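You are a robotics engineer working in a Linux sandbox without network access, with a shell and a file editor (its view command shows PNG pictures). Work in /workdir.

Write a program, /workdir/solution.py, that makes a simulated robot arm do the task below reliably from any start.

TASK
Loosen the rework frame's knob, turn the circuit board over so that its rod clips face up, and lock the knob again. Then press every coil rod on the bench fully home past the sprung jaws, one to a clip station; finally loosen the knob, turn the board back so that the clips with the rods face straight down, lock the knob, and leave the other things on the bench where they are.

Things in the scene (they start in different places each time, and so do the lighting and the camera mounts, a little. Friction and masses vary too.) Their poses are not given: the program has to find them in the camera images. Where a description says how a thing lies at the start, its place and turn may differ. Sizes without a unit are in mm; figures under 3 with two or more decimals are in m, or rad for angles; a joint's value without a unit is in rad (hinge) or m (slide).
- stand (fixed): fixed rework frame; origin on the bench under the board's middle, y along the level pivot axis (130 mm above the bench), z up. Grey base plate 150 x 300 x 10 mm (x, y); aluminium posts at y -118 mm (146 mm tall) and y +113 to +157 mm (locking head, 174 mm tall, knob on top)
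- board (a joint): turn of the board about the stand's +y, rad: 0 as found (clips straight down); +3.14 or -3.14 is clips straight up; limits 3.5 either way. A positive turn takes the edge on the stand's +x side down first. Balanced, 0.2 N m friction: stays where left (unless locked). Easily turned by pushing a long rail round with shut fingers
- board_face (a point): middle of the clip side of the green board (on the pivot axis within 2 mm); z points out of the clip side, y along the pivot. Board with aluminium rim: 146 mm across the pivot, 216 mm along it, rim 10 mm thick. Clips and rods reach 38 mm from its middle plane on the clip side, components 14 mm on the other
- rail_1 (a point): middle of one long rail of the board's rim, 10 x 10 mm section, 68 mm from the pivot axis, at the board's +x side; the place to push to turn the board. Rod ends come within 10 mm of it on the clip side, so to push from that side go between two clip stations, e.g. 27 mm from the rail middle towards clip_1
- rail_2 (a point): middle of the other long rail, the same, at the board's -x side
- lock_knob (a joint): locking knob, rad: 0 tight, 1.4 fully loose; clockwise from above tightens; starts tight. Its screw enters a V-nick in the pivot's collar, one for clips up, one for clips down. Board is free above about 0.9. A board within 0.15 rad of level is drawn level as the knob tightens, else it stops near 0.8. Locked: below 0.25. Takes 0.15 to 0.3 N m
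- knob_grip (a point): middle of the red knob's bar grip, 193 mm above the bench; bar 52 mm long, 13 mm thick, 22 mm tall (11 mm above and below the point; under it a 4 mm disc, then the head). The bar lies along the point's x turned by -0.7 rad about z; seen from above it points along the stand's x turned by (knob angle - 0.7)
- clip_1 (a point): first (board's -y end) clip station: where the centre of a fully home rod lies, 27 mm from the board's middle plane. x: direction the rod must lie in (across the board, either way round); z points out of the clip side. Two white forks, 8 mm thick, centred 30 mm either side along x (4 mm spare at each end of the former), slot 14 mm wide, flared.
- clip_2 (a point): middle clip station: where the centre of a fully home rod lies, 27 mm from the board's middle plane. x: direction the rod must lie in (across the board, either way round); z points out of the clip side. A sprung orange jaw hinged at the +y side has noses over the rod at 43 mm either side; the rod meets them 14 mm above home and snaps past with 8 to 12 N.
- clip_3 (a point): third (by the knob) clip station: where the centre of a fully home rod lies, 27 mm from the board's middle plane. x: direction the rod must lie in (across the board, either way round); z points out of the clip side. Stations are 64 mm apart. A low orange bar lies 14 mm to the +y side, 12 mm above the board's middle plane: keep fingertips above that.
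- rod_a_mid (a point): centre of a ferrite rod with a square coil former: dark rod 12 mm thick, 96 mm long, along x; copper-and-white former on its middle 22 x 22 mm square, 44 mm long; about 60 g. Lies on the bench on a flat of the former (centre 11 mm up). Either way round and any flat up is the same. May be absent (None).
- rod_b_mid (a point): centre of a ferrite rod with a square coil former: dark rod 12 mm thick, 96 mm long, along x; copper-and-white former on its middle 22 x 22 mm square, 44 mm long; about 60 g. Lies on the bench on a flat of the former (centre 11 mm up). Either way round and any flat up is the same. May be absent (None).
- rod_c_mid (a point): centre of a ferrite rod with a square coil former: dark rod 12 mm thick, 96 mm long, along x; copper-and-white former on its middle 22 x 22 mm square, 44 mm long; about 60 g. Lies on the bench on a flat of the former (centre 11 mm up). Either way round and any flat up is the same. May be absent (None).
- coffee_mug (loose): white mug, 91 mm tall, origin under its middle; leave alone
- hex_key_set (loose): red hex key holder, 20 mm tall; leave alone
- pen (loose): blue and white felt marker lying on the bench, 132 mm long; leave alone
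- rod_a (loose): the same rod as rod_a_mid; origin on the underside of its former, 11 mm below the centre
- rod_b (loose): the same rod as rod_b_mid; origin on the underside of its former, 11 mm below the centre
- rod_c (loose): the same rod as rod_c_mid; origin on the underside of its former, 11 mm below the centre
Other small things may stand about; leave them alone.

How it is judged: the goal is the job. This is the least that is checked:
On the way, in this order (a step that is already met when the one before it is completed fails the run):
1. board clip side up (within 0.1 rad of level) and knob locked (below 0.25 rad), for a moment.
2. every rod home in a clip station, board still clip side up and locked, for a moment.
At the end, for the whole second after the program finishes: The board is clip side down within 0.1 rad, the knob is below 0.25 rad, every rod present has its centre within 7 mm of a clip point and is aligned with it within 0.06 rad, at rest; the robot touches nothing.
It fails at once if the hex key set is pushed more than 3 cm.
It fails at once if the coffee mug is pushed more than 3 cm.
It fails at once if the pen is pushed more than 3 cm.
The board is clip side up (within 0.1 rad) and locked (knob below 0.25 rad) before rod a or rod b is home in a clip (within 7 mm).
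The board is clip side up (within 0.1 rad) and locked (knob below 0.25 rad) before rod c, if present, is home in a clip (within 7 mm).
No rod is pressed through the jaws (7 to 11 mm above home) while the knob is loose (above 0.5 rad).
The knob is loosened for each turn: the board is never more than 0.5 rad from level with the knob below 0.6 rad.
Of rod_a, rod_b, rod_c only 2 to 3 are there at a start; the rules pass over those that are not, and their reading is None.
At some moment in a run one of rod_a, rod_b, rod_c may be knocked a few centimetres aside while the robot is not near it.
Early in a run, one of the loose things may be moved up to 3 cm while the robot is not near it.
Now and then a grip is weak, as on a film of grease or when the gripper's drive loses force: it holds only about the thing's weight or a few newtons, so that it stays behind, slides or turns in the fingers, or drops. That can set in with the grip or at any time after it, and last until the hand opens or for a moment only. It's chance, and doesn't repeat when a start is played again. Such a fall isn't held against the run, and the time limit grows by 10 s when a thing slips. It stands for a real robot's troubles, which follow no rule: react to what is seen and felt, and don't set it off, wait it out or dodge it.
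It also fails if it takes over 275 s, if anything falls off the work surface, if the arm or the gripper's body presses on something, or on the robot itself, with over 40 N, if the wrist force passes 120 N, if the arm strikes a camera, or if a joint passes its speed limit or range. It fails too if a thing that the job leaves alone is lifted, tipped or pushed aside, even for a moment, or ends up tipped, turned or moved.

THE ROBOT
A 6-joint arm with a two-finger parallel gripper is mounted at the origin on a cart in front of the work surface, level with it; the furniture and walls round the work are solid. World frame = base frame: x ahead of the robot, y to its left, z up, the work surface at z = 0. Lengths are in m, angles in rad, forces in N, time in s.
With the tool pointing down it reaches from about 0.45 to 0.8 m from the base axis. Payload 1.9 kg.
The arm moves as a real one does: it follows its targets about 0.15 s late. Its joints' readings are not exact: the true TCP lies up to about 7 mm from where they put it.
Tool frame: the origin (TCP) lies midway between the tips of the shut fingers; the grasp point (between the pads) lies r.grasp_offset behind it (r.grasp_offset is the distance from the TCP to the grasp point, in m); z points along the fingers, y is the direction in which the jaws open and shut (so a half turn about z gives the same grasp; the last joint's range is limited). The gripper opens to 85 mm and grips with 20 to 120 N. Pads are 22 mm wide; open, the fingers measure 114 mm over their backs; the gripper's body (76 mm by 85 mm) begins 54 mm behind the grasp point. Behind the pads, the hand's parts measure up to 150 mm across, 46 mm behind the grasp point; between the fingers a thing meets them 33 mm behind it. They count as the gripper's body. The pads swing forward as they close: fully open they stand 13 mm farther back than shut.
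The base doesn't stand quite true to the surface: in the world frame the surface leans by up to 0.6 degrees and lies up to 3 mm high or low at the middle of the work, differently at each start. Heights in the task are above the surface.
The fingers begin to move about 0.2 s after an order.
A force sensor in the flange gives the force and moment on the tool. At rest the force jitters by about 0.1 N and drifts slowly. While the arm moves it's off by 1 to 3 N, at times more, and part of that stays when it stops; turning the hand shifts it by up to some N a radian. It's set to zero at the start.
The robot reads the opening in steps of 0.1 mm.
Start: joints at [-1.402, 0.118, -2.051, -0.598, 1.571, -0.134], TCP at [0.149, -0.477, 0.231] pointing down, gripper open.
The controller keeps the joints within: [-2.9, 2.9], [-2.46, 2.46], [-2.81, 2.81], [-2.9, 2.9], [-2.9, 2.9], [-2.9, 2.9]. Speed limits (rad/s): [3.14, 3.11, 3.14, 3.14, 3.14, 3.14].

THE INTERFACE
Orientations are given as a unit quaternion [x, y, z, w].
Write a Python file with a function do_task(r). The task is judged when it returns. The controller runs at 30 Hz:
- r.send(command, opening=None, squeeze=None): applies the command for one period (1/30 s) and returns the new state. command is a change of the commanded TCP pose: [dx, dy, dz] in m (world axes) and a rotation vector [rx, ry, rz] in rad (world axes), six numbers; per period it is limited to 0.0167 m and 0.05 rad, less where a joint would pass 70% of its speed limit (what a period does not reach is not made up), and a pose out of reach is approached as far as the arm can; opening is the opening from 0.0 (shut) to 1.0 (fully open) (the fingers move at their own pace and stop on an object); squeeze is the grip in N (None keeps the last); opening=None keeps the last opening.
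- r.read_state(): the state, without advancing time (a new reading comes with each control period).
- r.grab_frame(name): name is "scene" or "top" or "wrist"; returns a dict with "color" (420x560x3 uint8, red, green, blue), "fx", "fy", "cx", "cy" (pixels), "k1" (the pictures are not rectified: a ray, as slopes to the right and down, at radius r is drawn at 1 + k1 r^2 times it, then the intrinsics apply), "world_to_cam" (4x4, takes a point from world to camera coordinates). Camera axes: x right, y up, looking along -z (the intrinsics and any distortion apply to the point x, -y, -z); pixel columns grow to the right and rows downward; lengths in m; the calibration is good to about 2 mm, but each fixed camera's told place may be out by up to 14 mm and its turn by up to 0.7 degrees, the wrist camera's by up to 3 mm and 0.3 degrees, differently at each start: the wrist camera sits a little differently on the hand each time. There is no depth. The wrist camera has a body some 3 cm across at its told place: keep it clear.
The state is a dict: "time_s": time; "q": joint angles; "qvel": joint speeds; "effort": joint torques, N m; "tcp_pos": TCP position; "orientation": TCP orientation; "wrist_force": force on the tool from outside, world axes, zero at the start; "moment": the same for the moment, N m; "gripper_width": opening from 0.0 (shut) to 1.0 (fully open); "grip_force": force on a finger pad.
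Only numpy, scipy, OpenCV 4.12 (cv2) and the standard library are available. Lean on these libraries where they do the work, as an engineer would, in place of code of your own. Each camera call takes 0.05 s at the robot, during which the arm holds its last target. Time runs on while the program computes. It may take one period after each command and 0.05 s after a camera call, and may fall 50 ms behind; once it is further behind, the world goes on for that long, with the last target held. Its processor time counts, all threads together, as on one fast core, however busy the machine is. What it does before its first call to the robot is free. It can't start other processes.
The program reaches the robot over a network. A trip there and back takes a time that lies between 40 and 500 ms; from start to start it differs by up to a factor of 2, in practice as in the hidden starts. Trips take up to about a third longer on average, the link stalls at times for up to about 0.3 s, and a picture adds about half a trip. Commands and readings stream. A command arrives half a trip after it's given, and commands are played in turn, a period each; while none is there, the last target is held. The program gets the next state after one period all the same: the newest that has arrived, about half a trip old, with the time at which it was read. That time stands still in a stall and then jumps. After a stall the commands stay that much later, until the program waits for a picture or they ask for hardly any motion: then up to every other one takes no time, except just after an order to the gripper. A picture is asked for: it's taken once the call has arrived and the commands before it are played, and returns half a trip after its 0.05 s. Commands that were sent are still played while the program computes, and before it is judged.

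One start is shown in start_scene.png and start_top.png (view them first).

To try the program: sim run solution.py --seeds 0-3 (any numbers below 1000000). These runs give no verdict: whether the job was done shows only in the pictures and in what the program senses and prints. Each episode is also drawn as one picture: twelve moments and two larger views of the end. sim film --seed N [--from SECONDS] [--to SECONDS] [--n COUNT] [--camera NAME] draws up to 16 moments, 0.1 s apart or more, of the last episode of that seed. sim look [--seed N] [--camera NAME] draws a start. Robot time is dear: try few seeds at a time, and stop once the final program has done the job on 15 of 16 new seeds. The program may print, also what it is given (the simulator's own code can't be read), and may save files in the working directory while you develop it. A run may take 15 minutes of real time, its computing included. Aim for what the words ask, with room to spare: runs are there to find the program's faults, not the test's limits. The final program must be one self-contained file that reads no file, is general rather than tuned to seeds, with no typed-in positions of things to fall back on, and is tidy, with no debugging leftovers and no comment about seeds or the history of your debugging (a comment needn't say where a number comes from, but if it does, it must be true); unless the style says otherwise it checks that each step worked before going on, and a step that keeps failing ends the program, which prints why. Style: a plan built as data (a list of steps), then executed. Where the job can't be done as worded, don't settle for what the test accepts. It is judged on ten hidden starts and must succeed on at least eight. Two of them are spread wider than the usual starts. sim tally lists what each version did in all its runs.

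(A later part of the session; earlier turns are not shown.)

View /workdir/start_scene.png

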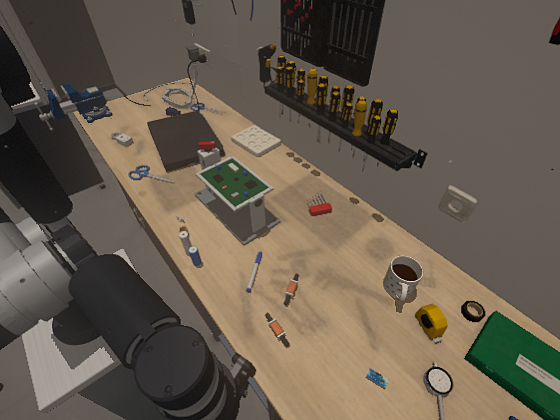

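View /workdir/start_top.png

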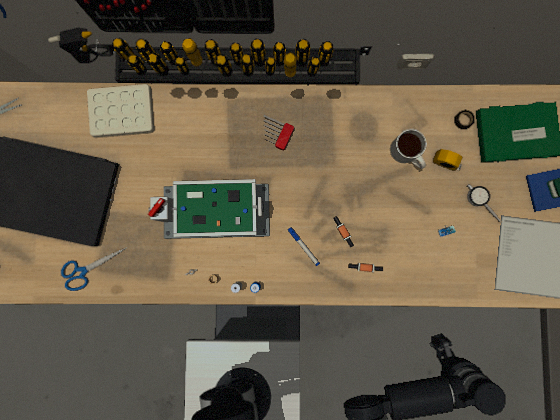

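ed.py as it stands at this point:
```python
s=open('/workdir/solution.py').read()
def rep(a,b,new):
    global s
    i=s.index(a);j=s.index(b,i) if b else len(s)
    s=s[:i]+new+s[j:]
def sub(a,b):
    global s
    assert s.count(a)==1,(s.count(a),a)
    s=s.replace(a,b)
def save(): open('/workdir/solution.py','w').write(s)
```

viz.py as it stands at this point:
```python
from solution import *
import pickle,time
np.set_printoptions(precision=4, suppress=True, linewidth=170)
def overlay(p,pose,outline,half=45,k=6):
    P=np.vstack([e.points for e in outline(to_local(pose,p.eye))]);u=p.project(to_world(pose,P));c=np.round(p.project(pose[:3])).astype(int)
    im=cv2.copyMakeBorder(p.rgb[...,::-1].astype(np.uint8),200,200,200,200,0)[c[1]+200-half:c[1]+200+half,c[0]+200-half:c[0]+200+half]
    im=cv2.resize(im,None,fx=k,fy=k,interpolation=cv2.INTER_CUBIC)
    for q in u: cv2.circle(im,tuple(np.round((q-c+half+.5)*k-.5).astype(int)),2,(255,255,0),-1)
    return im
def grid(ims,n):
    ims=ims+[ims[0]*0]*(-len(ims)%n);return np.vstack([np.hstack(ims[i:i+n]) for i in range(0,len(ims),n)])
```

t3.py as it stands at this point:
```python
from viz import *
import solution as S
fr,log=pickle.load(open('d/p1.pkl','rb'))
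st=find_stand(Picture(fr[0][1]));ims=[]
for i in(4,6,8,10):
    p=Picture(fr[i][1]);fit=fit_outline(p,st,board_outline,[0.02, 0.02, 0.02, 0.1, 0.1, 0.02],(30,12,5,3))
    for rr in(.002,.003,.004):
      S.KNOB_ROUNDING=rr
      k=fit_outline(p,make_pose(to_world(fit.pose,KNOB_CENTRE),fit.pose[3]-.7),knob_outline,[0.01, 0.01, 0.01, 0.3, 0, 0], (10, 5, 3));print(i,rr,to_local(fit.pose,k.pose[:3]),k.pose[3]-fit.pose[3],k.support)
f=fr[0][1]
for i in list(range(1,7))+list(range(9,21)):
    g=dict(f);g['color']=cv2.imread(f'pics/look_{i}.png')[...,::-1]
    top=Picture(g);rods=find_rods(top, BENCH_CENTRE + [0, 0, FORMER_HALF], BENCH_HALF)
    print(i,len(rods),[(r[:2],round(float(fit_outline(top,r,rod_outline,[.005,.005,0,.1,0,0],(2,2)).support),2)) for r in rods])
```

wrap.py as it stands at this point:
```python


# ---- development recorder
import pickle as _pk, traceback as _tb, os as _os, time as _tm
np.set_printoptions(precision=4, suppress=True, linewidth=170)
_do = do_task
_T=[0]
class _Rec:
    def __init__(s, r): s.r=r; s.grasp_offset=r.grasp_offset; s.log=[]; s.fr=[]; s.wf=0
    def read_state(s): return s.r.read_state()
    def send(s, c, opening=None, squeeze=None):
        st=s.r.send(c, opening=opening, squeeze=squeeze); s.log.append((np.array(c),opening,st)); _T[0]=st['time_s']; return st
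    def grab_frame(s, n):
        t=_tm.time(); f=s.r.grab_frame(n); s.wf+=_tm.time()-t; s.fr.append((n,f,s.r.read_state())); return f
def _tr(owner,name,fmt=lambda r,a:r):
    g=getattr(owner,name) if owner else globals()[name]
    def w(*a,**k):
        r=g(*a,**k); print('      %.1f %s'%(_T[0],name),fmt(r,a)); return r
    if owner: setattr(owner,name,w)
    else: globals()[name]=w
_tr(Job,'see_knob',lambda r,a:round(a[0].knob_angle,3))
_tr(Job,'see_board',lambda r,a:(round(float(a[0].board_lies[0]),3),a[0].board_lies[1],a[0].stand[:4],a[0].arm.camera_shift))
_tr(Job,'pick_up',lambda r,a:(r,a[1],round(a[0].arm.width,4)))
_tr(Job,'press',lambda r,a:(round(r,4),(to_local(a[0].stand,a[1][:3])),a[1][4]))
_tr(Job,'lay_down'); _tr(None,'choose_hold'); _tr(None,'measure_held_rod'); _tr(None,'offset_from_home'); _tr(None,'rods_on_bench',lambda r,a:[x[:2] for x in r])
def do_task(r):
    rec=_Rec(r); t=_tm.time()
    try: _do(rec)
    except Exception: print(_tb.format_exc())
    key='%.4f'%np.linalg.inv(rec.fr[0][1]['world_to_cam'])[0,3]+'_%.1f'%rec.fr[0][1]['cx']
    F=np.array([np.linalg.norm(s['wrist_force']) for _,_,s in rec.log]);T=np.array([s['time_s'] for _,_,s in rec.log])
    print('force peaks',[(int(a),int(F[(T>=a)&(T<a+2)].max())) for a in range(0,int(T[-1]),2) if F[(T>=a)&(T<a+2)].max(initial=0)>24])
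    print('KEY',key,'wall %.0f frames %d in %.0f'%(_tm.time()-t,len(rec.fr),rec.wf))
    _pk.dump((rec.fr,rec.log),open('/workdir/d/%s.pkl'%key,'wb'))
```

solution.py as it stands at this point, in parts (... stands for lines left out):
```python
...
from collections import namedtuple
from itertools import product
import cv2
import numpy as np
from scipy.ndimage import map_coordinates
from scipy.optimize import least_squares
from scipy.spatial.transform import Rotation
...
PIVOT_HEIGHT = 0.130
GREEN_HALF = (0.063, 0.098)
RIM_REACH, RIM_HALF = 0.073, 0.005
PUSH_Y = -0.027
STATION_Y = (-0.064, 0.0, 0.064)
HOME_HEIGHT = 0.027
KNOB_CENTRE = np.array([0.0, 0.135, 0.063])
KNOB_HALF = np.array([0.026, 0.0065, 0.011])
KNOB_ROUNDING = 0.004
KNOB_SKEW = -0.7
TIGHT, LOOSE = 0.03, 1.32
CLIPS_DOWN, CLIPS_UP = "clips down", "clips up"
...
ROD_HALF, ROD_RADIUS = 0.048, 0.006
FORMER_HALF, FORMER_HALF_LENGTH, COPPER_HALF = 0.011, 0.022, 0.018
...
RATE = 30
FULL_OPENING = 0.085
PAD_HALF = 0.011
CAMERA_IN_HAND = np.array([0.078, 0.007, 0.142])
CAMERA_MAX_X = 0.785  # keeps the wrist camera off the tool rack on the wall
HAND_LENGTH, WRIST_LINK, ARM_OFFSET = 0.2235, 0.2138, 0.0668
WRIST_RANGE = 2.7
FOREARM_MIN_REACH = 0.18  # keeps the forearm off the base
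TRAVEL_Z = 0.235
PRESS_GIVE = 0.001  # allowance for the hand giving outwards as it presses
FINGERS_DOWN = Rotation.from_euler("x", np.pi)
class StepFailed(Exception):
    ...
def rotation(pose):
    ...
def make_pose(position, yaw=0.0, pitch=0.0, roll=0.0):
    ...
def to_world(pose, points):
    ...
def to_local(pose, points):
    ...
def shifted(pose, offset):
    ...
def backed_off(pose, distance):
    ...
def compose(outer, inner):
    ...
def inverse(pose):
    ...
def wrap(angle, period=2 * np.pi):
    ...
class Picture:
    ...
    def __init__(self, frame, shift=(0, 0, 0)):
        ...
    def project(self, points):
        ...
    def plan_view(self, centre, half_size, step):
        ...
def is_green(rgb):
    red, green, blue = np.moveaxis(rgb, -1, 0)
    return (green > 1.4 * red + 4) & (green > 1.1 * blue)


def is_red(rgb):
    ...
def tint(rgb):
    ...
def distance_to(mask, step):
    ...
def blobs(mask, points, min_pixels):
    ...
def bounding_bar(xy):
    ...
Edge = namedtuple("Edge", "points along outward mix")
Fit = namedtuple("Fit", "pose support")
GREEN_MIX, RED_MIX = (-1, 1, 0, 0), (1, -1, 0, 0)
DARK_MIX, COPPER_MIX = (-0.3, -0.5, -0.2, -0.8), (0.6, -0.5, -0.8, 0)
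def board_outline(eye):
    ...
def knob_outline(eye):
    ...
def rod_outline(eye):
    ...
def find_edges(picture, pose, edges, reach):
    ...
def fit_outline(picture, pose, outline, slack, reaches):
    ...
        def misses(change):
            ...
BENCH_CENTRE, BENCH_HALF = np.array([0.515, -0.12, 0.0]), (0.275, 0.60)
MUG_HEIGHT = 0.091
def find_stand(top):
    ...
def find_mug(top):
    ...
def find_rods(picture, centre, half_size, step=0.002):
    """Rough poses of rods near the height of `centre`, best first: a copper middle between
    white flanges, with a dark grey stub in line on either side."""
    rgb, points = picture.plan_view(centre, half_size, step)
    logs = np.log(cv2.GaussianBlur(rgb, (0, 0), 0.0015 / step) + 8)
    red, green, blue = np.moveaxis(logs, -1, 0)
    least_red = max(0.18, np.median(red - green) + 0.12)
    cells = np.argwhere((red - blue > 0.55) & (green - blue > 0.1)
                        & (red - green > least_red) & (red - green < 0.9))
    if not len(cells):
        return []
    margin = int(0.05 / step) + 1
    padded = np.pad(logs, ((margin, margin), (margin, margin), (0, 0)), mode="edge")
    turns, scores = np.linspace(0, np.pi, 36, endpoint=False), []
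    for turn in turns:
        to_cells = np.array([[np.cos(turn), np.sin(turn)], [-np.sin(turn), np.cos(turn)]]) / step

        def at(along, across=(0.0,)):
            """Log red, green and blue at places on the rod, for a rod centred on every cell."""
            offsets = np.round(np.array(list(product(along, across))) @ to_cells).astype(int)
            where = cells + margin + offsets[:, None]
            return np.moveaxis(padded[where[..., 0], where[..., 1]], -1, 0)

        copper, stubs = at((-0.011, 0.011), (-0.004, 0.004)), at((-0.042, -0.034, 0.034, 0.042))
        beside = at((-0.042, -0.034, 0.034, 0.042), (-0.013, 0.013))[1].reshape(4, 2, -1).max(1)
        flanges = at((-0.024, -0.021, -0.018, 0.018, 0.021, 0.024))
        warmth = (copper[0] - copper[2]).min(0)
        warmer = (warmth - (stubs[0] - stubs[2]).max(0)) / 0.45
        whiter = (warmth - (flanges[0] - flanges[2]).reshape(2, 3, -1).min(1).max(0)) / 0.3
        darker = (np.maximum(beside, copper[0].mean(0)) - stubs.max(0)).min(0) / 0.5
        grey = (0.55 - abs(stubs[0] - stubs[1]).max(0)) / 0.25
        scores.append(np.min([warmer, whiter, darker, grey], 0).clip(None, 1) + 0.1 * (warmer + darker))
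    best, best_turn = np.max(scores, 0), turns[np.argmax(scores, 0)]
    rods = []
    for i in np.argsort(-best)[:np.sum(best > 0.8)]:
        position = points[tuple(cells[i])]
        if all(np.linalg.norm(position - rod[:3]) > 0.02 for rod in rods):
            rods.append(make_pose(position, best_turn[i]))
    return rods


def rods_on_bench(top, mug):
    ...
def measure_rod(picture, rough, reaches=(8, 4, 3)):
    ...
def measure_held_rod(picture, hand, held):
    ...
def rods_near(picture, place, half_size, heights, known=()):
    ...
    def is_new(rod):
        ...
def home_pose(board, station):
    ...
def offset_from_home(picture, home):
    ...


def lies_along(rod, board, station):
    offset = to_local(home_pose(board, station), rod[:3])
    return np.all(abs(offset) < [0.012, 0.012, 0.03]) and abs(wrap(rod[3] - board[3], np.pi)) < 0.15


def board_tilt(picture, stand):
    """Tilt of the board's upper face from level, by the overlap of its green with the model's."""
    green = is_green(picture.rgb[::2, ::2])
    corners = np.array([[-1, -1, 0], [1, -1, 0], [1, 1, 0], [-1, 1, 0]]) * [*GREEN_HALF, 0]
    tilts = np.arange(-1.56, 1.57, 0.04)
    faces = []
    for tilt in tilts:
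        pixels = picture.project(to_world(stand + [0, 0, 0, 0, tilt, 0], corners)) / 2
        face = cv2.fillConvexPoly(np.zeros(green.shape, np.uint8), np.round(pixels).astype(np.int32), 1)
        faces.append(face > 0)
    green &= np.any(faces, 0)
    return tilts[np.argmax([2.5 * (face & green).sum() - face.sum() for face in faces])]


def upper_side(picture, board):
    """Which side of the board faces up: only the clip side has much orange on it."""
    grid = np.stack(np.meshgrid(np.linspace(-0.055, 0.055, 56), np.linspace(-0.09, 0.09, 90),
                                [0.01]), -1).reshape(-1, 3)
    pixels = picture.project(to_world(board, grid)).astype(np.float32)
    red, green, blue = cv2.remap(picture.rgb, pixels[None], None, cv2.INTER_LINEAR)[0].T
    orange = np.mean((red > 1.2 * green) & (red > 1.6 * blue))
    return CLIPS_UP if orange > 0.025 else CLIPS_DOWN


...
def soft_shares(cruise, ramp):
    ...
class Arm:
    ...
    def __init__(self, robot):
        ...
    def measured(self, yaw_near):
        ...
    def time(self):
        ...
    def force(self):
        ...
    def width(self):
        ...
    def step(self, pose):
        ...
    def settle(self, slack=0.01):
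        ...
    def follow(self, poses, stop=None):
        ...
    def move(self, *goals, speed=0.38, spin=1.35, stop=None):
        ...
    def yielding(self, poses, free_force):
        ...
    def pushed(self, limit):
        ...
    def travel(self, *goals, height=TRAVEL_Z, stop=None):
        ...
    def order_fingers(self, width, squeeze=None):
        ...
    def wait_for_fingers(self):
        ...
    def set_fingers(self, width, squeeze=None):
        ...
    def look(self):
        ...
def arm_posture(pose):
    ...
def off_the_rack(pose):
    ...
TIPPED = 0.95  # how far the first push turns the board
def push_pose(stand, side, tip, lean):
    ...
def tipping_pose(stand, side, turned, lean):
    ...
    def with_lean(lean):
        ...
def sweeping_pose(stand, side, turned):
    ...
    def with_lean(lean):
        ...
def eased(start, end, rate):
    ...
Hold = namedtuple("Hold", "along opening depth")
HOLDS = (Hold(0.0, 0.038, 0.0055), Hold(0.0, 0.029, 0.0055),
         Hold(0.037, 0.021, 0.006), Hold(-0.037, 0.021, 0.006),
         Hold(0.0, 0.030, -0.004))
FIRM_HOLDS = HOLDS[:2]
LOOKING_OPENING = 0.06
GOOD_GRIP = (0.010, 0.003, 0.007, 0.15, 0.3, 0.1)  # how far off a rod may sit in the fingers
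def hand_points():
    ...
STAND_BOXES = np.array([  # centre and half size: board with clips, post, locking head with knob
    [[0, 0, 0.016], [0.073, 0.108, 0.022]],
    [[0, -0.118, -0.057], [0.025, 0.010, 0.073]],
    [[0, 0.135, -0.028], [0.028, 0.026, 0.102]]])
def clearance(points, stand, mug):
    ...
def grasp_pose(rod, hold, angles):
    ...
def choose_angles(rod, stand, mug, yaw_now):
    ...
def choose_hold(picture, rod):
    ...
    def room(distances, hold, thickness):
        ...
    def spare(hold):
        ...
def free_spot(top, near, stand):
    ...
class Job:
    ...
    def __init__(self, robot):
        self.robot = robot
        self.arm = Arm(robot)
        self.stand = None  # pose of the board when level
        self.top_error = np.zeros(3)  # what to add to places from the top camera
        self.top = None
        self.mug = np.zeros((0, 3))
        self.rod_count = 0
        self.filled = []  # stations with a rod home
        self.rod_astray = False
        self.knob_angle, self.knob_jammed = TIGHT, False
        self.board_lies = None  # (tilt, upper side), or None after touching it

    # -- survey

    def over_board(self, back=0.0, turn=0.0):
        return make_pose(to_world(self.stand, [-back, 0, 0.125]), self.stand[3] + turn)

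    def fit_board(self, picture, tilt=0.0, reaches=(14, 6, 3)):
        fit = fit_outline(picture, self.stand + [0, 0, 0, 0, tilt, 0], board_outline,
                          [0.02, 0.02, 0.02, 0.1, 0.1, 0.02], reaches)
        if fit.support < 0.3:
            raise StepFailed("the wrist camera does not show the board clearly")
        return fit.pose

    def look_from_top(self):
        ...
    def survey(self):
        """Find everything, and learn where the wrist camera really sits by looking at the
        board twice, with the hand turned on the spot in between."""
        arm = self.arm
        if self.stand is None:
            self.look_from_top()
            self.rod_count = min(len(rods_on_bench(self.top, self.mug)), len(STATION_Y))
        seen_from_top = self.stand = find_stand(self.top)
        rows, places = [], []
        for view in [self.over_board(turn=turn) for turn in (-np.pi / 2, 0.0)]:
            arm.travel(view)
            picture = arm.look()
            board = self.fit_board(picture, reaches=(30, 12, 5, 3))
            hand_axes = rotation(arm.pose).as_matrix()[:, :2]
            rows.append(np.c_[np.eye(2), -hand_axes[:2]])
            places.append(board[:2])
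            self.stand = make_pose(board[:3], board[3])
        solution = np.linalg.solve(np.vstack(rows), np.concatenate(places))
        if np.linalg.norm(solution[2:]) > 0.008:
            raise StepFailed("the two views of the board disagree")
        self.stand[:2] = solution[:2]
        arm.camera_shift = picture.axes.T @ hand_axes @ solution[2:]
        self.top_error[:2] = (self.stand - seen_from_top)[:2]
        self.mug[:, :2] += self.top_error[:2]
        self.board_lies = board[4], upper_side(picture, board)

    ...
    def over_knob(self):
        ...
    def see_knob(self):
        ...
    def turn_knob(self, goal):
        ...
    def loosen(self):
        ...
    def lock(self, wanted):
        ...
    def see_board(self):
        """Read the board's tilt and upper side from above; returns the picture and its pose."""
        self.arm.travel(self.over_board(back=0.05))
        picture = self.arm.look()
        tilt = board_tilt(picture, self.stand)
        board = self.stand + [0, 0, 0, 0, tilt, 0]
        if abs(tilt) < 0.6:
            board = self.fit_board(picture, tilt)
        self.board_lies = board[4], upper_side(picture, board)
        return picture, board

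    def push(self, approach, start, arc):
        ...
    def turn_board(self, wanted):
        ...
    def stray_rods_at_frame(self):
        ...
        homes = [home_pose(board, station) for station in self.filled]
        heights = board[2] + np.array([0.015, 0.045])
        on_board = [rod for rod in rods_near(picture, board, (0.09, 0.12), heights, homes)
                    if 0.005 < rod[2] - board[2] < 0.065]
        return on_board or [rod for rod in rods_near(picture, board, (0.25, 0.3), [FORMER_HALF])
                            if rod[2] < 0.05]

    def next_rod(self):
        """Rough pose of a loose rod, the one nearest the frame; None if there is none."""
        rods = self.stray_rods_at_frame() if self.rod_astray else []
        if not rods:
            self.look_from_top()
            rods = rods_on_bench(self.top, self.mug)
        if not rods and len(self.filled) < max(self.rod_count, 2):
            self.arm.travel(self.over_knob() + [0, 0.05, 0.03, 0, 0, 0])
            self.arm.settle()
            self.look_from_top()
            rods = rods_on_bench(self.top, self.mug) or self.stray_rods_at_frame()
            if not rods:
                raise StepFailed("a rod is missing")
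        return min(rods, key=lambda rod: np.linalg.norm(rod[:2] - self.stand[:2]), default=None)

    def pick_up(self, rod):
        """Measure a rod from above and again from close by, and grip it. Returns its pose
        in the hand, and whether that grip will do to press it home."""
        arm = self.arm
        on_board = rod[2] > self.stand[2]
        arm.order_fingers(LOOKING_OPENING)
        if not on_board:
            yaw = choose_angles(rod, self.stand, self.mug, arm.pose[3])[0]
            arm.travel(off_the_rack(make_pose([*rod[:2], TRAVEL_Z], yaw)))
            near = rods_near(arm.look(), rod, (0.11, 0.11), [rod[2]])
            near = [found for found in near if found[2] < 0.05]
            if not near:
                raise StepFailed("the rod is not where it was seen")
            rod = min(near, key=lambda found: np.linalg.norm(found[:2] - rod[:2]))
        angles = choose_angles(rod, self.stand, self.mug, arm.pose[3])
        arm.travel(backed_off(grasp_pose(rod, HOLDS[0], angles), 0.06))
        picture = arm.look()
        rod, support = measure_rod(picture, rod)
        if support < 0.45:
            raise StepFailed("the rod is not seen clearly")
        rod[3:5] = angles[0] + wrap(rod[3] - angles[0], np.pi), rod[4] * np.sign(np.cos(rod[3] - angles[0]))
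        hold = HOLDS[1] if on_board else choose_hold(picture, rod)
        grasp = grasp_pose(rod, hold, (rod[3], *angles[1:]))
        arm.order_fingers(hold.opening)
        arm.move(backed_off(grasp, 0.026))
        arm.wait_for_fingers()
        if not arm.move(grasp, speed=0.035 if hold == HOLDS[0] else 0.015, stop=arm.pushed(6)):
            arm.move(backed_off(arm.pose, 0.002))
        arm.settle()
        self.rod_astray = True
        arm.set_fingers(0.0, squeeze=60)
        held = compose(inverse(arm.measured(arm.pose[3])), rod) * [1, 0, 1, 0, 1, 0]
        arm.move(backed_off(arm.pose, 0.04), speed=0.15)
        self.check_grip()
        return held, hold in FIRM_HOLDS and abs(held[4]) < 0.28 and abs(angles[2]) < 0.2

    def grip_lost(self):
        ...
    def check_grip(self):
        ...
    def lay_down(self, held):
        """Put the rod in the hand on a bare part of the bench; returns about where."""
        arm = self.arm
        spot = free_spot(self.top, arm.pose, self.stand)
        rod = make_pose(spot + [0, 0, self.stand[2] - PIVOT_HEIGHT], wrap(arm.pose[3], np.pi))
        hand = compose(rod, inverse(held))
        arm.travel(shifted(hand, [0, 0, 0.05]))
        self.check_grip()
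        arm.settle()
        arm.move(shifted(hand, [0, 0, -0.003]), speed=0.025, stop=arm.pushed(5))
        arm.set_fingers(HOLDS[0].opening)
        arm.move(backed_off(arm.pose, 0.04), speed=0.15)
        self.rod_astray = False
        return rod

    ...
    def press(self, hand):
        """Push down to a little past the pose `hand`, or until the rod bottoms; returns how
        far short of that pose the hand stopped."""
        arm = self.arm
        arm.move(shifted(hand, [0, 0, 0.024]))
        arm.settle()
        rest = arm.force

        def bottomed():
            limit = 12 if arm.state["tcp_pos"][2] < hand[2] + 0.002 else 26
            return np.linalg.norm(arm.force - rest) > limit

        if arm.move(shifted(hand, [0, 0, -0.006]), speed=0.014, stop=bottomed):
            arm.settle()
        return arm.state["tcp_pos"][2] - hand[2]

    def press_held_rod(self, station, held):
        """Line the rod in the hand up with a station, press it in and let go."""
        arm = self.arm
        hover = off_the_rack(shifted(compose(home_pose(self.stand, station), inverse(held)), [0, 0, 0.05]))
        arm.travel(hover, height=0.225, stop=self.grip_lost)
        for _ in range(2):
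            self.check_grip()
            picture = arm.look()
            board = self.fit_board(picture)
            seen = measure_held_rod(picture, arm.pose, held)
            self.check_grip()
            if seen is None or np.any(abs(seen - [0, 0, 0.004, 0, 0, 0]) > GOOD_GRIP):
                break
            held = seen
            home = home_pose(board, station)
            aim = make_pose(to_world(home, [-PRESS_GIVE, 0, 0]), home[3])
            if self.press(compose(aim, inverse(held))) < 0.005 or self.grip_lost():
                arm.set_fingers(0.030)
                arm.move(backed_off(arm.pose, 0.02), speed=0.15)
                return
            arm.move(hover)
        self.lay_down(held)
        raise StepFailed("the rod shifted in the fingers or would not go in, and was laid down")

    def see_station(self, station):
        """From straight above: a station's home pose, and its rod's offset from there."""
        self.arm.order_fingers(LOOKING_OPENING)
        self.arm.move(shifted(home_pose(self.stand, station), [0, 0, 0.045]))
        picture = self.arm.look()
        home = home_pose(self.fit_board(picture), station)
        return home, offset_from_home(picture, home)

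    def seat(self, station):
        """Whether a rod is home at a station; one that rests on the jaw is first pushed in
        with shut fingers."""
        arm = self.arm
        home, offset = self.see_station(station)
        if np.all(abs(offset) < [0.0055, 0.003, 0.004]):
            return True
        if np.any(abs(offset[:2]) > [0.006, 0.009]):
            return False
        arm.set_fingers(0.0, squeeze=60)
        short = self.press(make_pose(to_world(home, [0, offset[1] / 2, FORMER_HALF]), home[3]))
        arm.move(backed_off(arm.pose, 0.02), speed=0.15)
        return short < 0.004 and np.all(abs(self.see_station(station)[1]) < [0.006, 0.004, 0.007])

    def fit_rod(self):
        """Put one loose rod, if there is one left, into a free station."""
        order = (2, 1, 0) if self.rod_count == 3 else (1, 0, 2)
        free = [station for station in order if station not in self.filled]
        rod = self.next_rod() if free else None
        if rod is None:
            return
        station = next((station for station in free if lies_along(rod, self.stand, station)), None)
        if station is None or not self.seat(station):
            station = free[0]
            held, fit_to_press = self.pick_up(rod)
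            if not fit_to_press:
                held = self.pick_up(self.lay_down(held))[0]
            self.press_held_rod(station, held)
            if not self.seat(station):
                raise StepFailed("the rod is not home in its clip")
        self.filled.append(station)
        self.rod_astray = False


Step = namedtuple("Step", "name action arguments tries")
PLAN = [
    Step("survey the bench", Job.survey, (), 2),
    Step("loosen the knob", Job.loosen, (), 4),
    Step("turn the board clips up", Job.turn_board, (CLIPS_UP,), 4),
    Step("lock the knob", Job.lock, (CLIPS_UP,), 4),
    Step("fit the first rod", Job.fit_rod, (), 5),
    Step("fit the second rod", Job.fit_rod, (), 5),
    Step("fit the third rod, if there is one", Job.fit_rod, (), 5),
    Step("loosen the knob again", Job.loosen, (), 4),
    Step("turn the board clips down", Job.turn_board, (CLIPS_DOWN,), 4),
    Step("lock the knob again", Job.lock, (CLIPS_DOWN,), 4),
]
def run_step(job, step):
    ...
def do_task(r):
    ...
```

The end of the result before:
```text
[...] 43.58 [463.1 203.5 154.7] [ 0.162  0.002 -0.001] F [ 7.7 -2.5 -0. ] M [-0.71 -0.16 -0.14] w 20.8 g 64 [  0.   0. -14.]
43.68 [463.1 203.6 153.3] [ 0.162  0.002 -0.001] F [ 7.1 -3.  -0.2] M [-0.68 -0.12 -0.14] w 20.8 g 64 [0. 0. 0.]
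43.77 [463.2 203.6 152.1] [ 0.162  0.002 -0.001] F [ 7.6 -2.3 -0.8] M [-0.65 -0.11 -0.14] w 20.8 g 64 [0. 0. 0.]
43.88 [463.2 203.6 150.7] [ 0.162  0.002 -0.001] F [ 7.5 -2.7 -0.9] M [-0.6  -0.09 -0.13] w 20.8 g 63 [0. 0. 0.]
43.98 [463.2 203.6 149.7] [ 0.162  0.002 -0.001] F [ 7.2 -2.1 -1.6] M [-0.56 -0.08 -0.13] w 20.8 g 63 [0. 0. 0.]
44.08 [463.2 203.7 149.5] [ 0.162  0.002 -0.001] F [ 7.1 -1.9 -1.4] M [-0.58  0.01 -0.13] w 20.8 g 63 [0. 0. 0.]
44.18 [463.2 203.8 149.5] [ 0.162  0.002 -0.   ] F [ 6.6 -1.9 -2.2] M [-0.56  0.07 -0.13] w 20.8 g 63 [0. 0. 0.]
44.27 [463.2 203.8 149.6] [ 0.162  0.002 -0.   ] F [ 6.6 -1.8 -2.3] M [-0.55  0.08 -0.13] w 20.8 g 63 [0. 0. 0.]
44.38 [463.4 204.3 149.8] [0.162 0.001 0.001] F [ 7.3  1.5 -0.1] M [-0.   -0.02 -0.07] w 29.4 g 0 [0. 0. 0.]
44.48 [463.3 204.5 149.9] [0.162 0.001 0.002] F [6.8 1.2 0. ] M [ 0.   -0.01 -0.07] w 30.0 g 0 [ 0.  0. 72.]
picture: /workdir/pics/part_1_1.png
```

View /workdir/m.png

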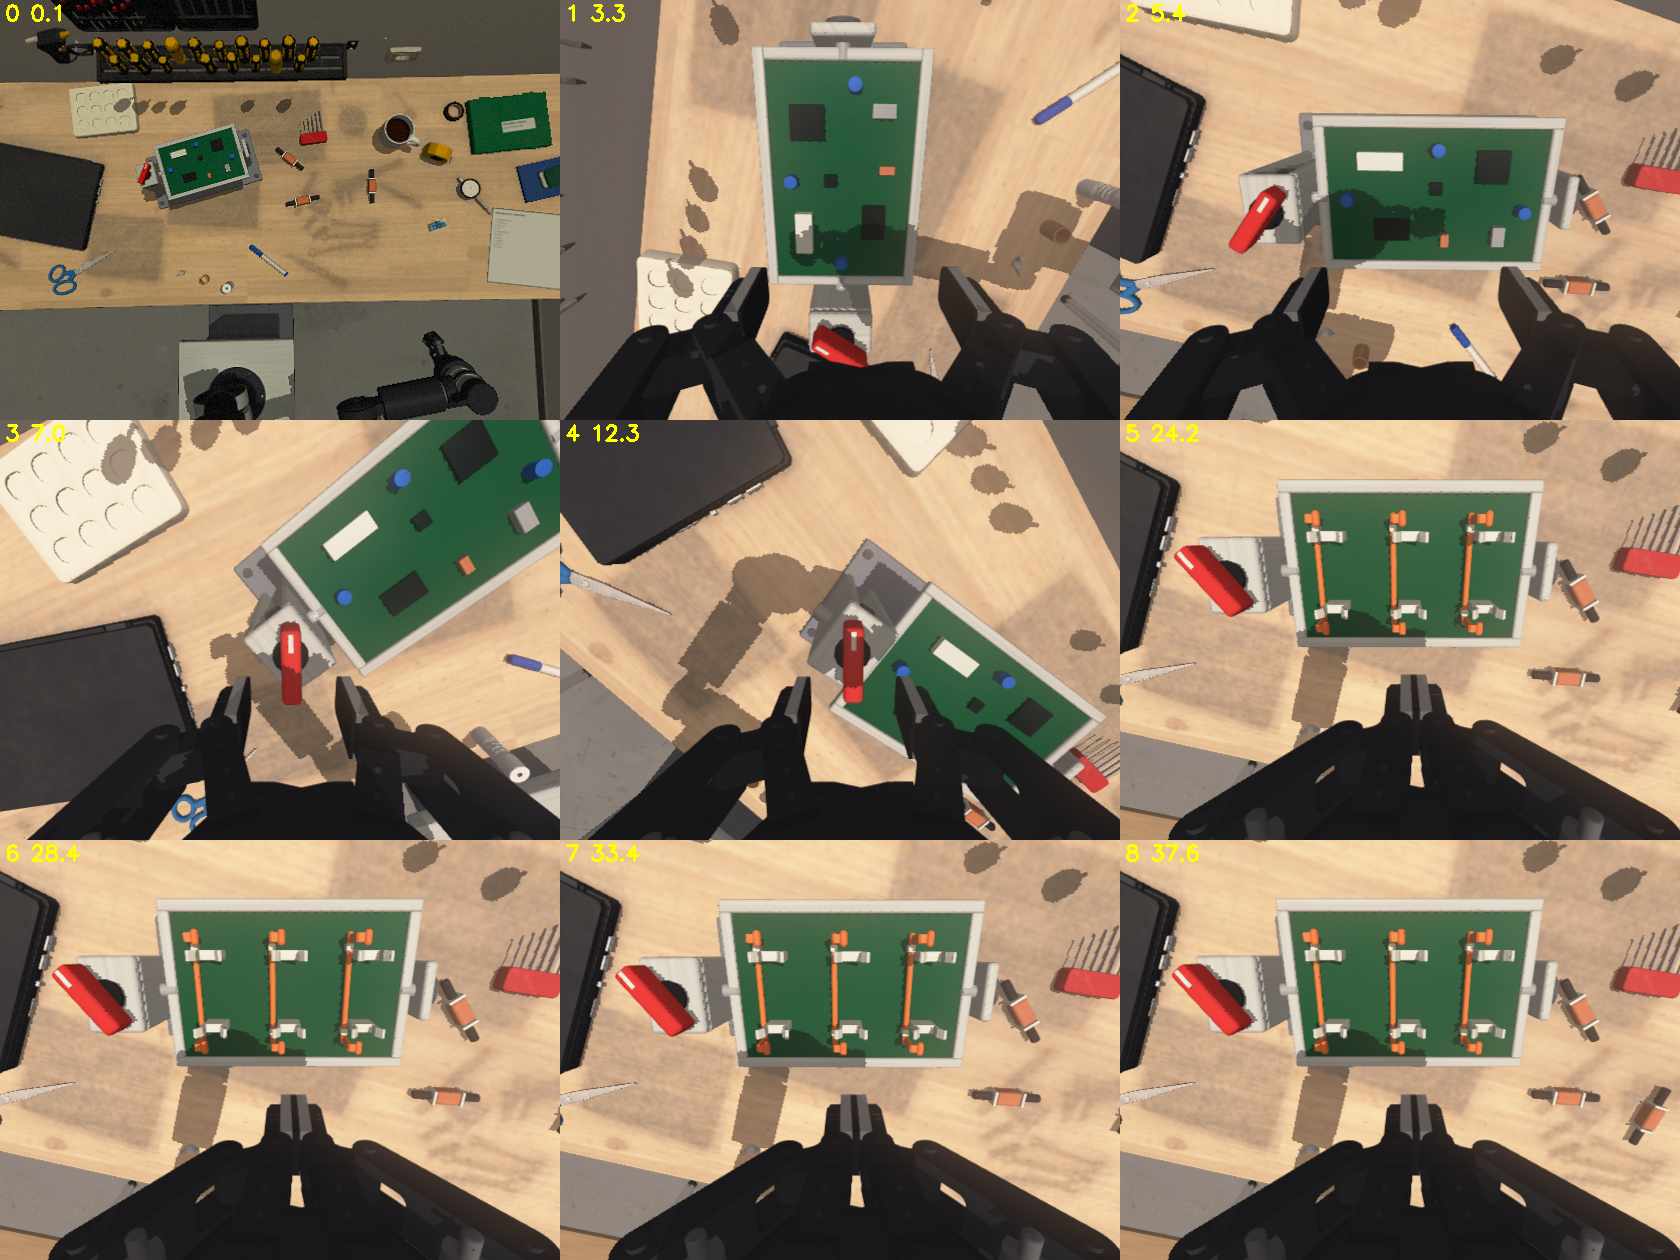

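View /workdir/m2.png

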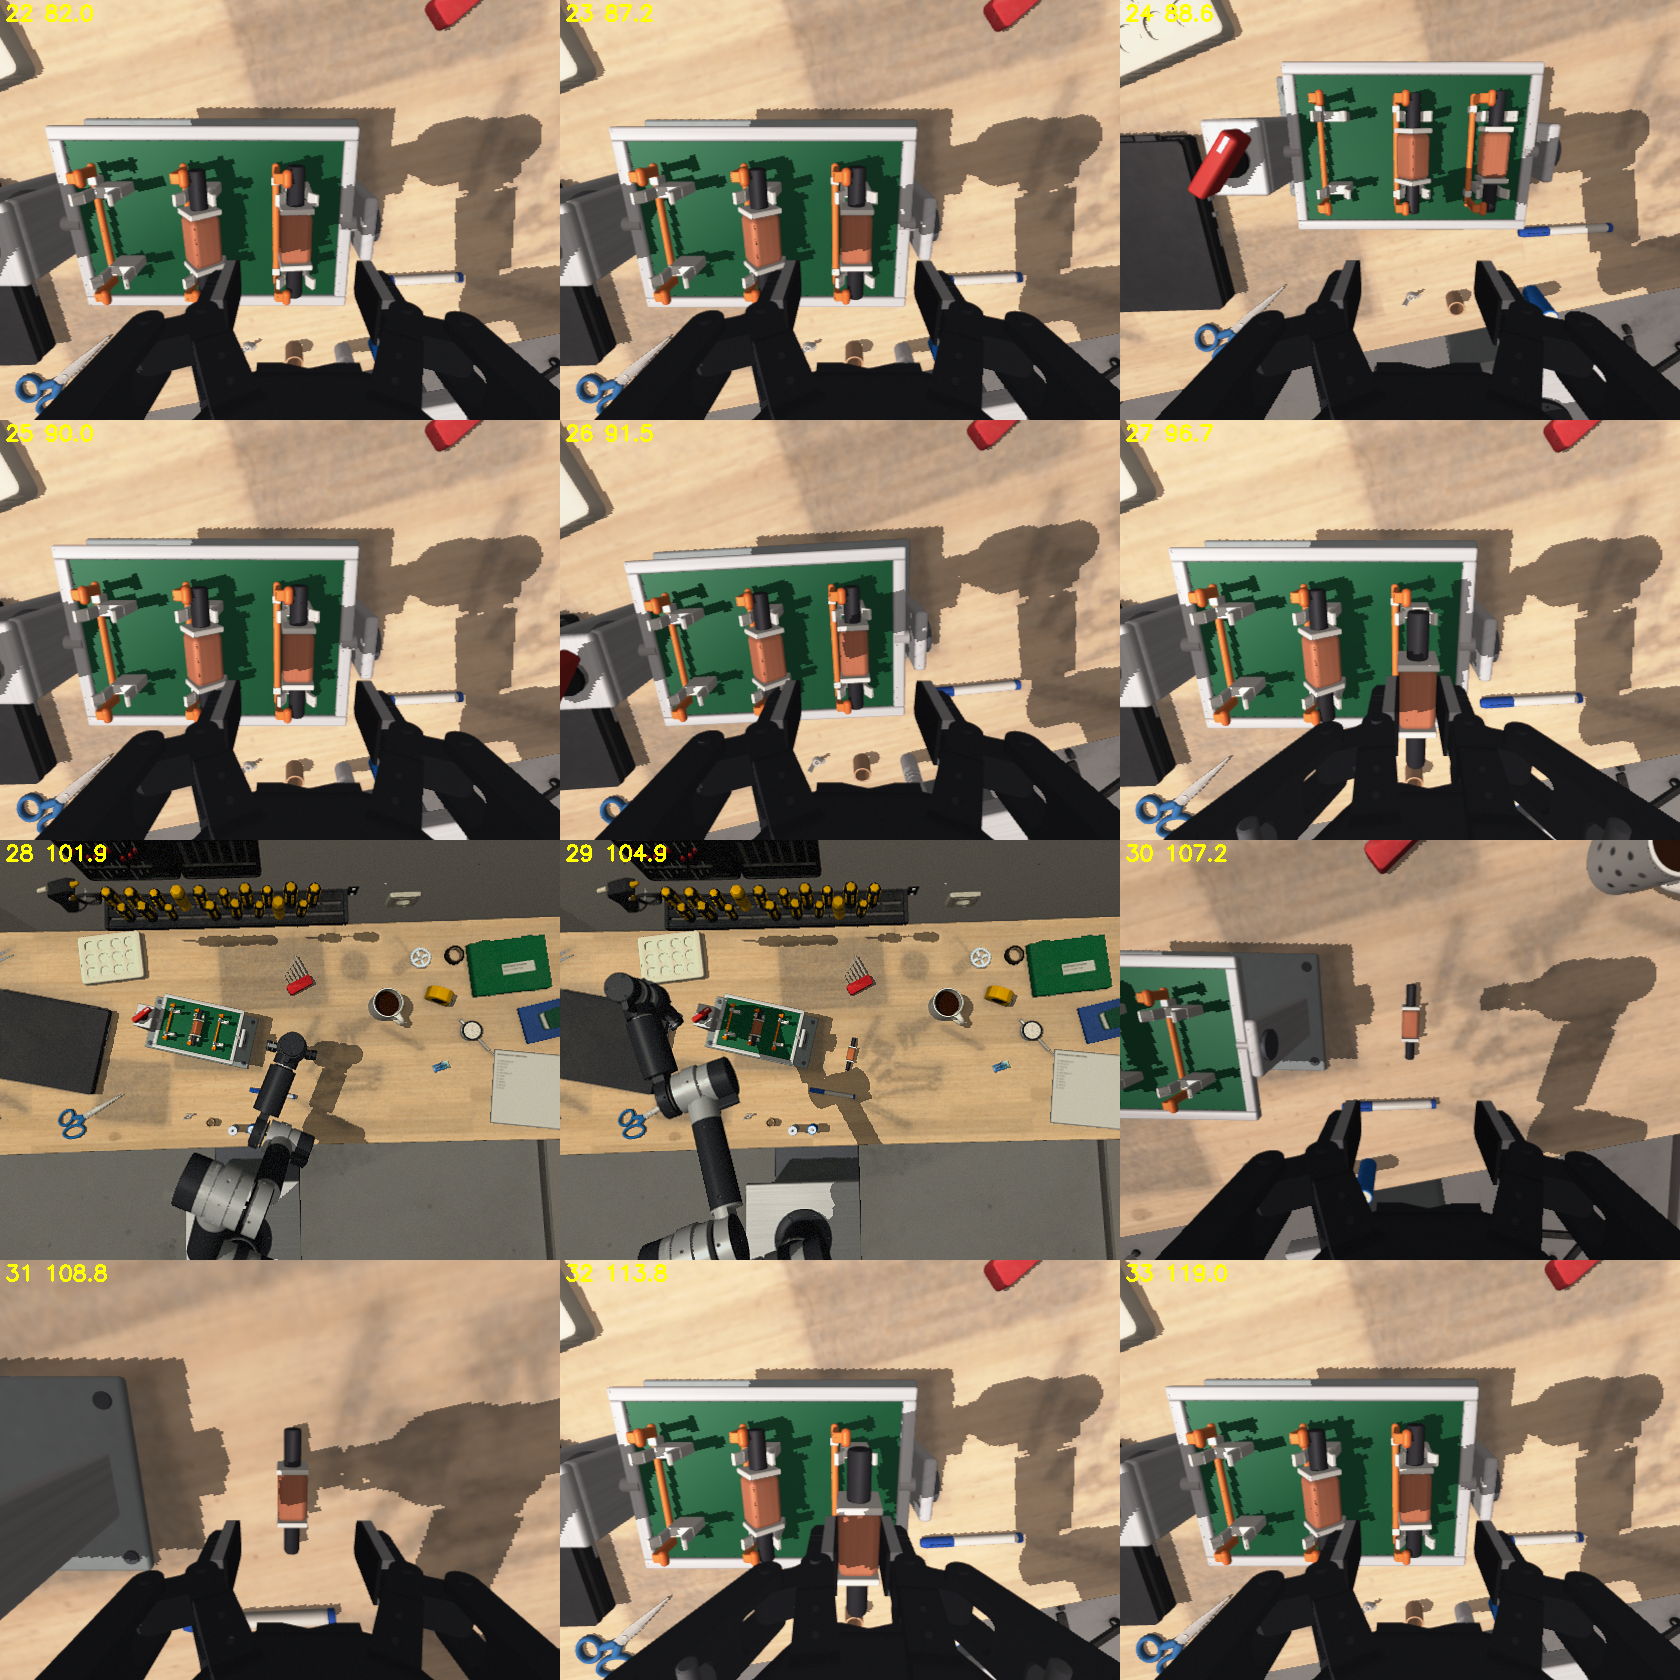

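```bash
cd /workdir; python3 - <<'E'
from ed import *
rep("def board_tilt","def upper_side",'''def measure_board(picture, stand):
    """Pose of the board's upper face at any tilt; if no face shows, it stands on edge."""
    def fit_from(tilt):
        return fit_outline(picture, stand + [0, 0, 0, 0, tilt, 0], board_outline,
                           [0.003, 0.003, 0.003, 0.01, 0.1, 0.02], (10, 5, 3))

    best = fit_from(0.0)
    if best.support < 0.75:
        best = max(map(fit_from, np.arange(-1.2, 1.3, 0.2)), key=lambda fit: fit.support)
    return best.pose if best.support > 0.4 else stand + [0, 0, 0, 0, np.pi / 2, 0]


''')
rep("        tilt = board_tilt","        self.board_lies = board[4], upper_side(picture, board)\n        return",'''        board = measure_board(picture, self.stand)
''')
sub('''    def fit_board(self, picture, tilt=0.0, reaches=(14, 6, 3)):
        fit = fit_outline(picture, self.stand + [0, 0, 0, 0, tilt, 0], board_outline,
                          [0.02, 0.02, 0.02, 0.1, 0.1, 0.02], reaches)''','''    def fit_board(self, picture, off_by=0.004, reaches=(10, 5, 3)):
        """Pose of the level board, which lies about `off_by` from where it is thought to."""
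        fit = fit_outline(picture, self.stand, board_outline,
                          [off_by, off_by, off_by, 4 * off_by, 0.05, 0.02], reaches)''')
sub("self.fit_board(picture, reaches=(30, 12, 5, 3))","self.fit_board(picture, 0.025, (30, 12, 5, 3))")
sub("cells = np.argwhere((red - blue > 0.55) & (green - blue > 0.1)","cells = np.argwhere((red - blue > 0.55) & (green - blue > 0.1) & (green - blue < 0.95)")
sub("return (green > 1.4 * red + 4) & (green > 1.1 * blue)","return (green > 1.3 * red + 4) & (green > 1.08 * blue)")
sub('''        self.rod_count = min(len(rods_on_bench(self.top, self.mug)), len(STATION_Y))''','''        self.rod_count = len(rods_on_bench(self.top, self.mug))''')
sub("if self.rod_count == 3 else","if self.rod_count > 2 else")
sub('''        self.rod_astray = False
        self.knob_angle''','''        self.look_alikes = []  # places where the top camera saw a rod and the wrist camera none
        self.rod_astray = False  # a rod was gripped and has not been accounted for since
        self.laid_down = None
        self.knob_angle''')
rep("    def next_rod","        angles = choose_angles(rod, self.stand, self.mug, arm.pose[3])\n        arm.travel(backed",'''    def rods_from_top(self):
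        self.look_from_top()
        return [rod for rod in rods_on_bench(self.top, self.mug)
                if all(np.linalg.norm(rod[:2] - place) > 0.02 for place in self.look_alikes)]

    def next_rod(self):
        """Rough pose of a loose rod, the one nearest the frame; None if there is none."""
        if self.laid_down is not None:
            return self.laid_down
        rods = (self.stray_rods_at_frame() if self.rod_astray else []) or self.rods_from_top()
        if not rods and len(self.filled) < max(self.rod_count - len(self.look_alikes), 2):
            self.arm.travel(self.over_knob() + [0, 0.05, 0.03, 0, 0, 0])
            self.arm.settle()
            rods = self.rods_from_top() or self.stray_rods_at_frame()
            if not rods:
                raise StepFailed("a rod is missing")
        return min(rods, key=lambda rod: np.linalg.norm(rod[:2] - self.stand[:2]), default=None)

    def find_from_above(self, rod):
        """A rod's pose on the bench from the wrist camera, at a safe height."""
        yaw = choose_angles(rod, self.stand, self.mug, self.arm.pose[3])[0]
        for offset in ([0, 0, 0], [-0.04, 0.04, 0]):
            self.arm.travel(off_the_rack(shifted(make_pose([*rod[:2], TRAVEL_Z], yaw), offset)))
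            near = [found for found in rods_near(self.arm.look(), rod, (0.11, 0.11), [rod[2]])
                    if found[2] < 0.05]
            if near:
                return min(near, key=lambda found: np.linalg.norm(found[:2] - rod[:2]))
        self.look_alikes.append(rod[:2])
        raise StepFailed("there is no rod where one was seen")

    def pick_up(self, rod):
        """Measure a rod from close by and grip it. Returns its pose in the hand, and whether
        that grip will do to press it home."""
        arm = self.arm
        self.laid_down = None
        on_board = rod[2] > self.stand[2]
        arm.order_fingers(LOOKING_OPENING)
        if not on_board:
            rod = self.find_from_above(rod)
''')
sub("of the bench; returns about where.","of the bench.")
sub('''        self.rod_astray = False
        return rod
''','''        self.rod_astray, self.laid_down = False, rod
''')
sub("                held = self.pick_up(self.lay_down(held))[0]\n","                self.lay_down(held)\n                held = self.pick_up(self.laid_down)[0]\n")
sub('''or until the rod bottoms; returns how
        far short of that pose the hand stopped."""''','''or until the rod bottoms. Returns how
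        far short of that pose the hand stopped, and whether it met firm resistance."""''')
sub('''        if arm.move(shifted(hand, [0, 0, -0.006]), speed=0.014, stop=bottomed):
            arm.settle()
        return arm.state["tcp_pos"][2] - hand[2]''','''        firm = not arm.move(shifted(hand, [0, 0, -0.007]), speed=0.014, stop=bottomed)
        if not firm:
            arm.settle()
            firm = arm.force[2] - rest[2] > 6
        return arm.state["tcp_pos"][2] - hand[2], firm''')
sub('''press it in and let go."""''','''press it in and let go. Returns
        whether it was felt to bottom at the right depth."""''')
sub('''            if self.press(compose(aim, inverse(held))) < 0.005 or self.grip_lost():''','''            short, firm = self.press(compose(aim, inverse(held)))
            if short < 0.005 or self.grip_lost():''')
sub('''                arm.move(backed_off(arm.pose, 0.02), speed=0.15)
                return
''','''                arm.move(backed_off(arm.pose, 0.02), speed=0.15)
                return firm and abs(short) < 0.005
''')
rep("    def see_station","    def fit_rod",'''    def seat(self, station, felt_home=False):
        """Whether a rod is home at a station. Unless touch and sight already agree that it is,
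        a rod that lies along the station is pushed in with shut fingers, and the depth tells."""
        arm = self.arm
        arm.order_fingers(LOOKING_OPENING)
        arm.move(shifted(home_pose(self.stand, station), [0, 0, 0.045]))
        picture = arm.look()
        home = home_pose(self.fit_board(picture), station)
        offset = offset_from_home(picture, home)
        if felt_home and np.all(abs(offset) < [0.0055, 0.003, 0.004]):
            return True
        if not felt_home and np.any(abs(offset[:2]) > 0.009):
            return False
        arm.set_fingers(0.0, squeeze=60)
        short, firm = self.press(make_pose(to_world(home, [0, 0, FORMER_HALF]), home[3]))
        arm.move(backed_off(arm.pose, 0.035), speed=0.15)
        return firm and abs(short) < 0.005

''')
sub('''            self.press_held_rod(station, held)
            if not self.seat(station):''','''            if not self.seat(station, self.press_held_rod(station, held)):''')
save()
E
sed -i "s/lambda r,a:(round(r,4),(to_local/lambda r,a:(round(float(r[0]),4),r[1],(to_local/" wrap.py
cat > t11.py <<'E'
from viz import *
import glob
for fn in sorted(glob.glob('d/0*.pkl')):
    fr,log=pickle.load(open(fn,'rb'));top=Picture(fr[0][1]);st=find_stand(top)
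    f=fit_outline(Picture(fr[2][1]),st,board_outline,[.025,.025,.025,.1,.05,.02],(30,12,5,3));st=make_pose(f.pose[:3],f.pose[3])
    print(fn,st[:4],f.support)
    for i,(n,f,s) in enumerate(fr):
        p=Picture(f)
        if n=='top': print('  top',[round(float(fit_outline(p, rod, rod_outline, [0.005, 0.005, 0, 0.1, 0, 0], (2, 2)).support),2) for rod in find_rods(p, BENCH_CENTRE + [0, 0, FORMER_HALF], BENCH_HALF)],len(rods_on_bench(p,find_mug(top))))
        elif i>1 and abs(s['tcp_pos'][2]-.259)<.005:
            b=measure_board(p,st)
            grid = np.stack(np.meshgrid(np.linspace(-0.055, 0.055, 56), np.linspace(-0.09, 0.09, 90),[0.01]), -1).reshape(-1, 3)
            red, green, blue = cv2.remap(p.rgb, p.project(to_world(b, grid)).astype(np.float32)[None], None, cv2.INTER_LINEAR)[0].T
            print('  board',i,round(b[4],3),upper_side(p,b),round(np.mean((red > 1.2 * green) & (red > 1.6 * blue)),3))
f=fr[0][1]
for i in list(range(1,7))+list(range(9,21)):
    g=dict(f);g['color']=cv2.imread(f'pics/look_{i}.png')[...,::-1]
    top=Picture(g);c=find_rods(top, BENCH_CENTRE + [0, 0, FORMER_HALF], BENCH_HALF)
    print(i,find_stand(top)[[0,1,3]],[round(float(fit_outline(top, rod, rod_outline, [0.005, 0.005, 0, 0.1, 0, 0], (2, 2)).support),2) for rod in c])
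E
python3 t11.py
```

```text
d/0.4141_282.5.pkl [ 0.6028  0.1659  0.1356 -0.206 ] 1.0
  top [1.0, 1.0, 1.0, 0.4, 0.31] 3
  board 2 -0.017 clips down 0.006
  board 5 -0.055 clips up 0.099
  top [1.0, 1.0, 1.0, 0.23, 0.5] 3
  top [1.0, 1.0, 0.42, 0.42, 0.35] 2
d/0.4236_282.5.pkl [ 0.5958  0.0647  0.133  -0.1425] 0.9791666666666666
  top [1.0, 1.0, 1.0, 0.35, 0.38] 3
  board 2 -0.009 clips down 0.006
  board 5 -0.014 clips up 0.098
  top [1.0, 1.0, 1.0, 0.35, 0.31, 0.31, 0.4, 0.62, 0.42, 0.38, 0.17] 3
  top [1.0, 1.0, 0.29, 0.31, 0.35, 0.44] 2
  top [1.0, 0.62, 0.4, 0.31, 0.33, 0.29] 1
  board 22 0.037 clips up 0.176
  board 24 0.038 clips up 0.178
  board 31 -0.01 clips down 0.006
d/0.4271_282.5.pkl [0.4728 0.1398 0.1333 0.1587] 1.0
  top [1.0, 1.0, 1.0, 0.5, 0.48] 3
  board 2 -0.004 clips down 0.006
  board 5 0.017 clips up 0.106
  top [1.0, 1.0, 1.0, 0.5, 0.4, 0.5, 0.35, 0.31] 3
  top [1.0, 1.0, 0.5, 0.31, 0.35, 0.65, 0.27, 0.44, 0.38, 0.27] 2
  top [1.0, 0.29, 0.48, 0.4, 0.35, 0.29, 0.52] 1
  board 25 -0.045 clips down 0.006
d/0.4333_282.5.pkl [ 0.5742  0.0888  0.134  -0.2593] 0.9722222222222222
  top [0.85, 0.85, 0.52] 2
  board 2 -0.006 clips down 0.006
  board 5 -0.027 clips up 0.1
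  top [0.85, 0.85, 0.52, 0.31] 2
  board 11 -0.029 clips up 0.138
  top [0.98, 0.5] 1
  board 18 -0.016 clips up 0.148
  board 24 0.018 clips up 0.2
  top [0.5, 0.5] 0
  top [0.85, 0.6, 0.48] 1
d/0.4357_282.5.pkl [0.6201 0.0576 0.1337 0.0372] 1.0
  top [1.0, 1.0, 1.0, 0.38] 3
  board 2 -0.017 clips down 0.006
  board 5 -0.046 clips up 0.101
  top [1.0, 1.0, 1.0, 0.44] 3
  top [1.0, 1.0, 0.48, 0.4] 2
  top [1.0, 0.56, 0.33] 1
  board 27 0.03 clips down 0.006
d/0.4545_282.5.pkl [0.6348 0.068  0.1333 0.2583] 1.0
  top [0.98, 0.92, 0.92, 0.46, 0.4] 3
  board 2 0.003 clips down 0.007
  board 5 -0.03 clips up 0.106
  board 6 -0.029 clips up 0.107
  board 7 -0.03 clips up 0.106
  board 8 -0.029 clips up 0.107
d/0.4548_282.5.pkl [ 0.5103  0.0394  0.1337 -0.261 ] 1.0
  top [1.0, 1.0, 0.44, 0.4] 2
  board 2 -0.005 clips down 0.006
  board 5 -0.027 clips up 0.102
  top [1.0, 1.0, 0.25] 2
  top [1.0, 0.46, 0.35] 1
  top [] 0
  board 21 -0.006 clips down 0.006
1 [0.6659 0.0751 0.2526] [0.92, 0.92, 0.98, 0.42, 0.4]
2 [ 0.5962  0.0843 -0.2537] [0.9, 0.94]
3 [0.6416 0.0473 0.0263] [1.0, 1.0, 1.0]
4 [ 0.4998  0.0487 -0.2606] [1.0, 1.0, 0.44, 0.33]
5 [ 0.6045  0.0625 -0.1504] [0.98, 1.0, 1.0, 0.31, 0.38]
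6 [ 0.5749 -0.0231 -0.1326] [1.0, 1.0, 1.0]
9 [ 0.5543  0.0754 -0.1882] [1.0, 1.0, 1.0, 0.29, 0.27]
10 [0.4815 0.1428 0.1627] [1.0, 1.0, 1.0, 0.35, 0.33]
11 [0.6353 0.0517 0.1171] [1.0, 1.0, 1.0, 0.33, 0.48]
12 [ 0.5679  0.0149 -0.2235] [1.0, 1.0]
13 [ 0.4936  0.0451 -0.3307] [1.0, 1.0, 1.0, 0.48, 0.35]
14 [ 0.6292  0.1606 -0.2585] [1.0, 1.0, 1.0, 0.4]
15 [ 0.5826  0.0689 -0.1651] [1.0, 1.0, 1.0]
16 [0.528  0.1304 0.2018] [1.0, 1.0, 0.9]
17 [ 0.6077  0.0838 -0.3029] [0.9, 1.0, 0.96]
18 [ 0.6278  0.0501 -0.1258] [0.98, 1.0, 1.0, 0.33, 0.42, 0.29]
19 [ 0.5624 -0.0037 -0.0969] [0.94, 1.0, 0.96]
20 [ 0.5359  0.0707 -0.2783] [1.0, 1.0]
```

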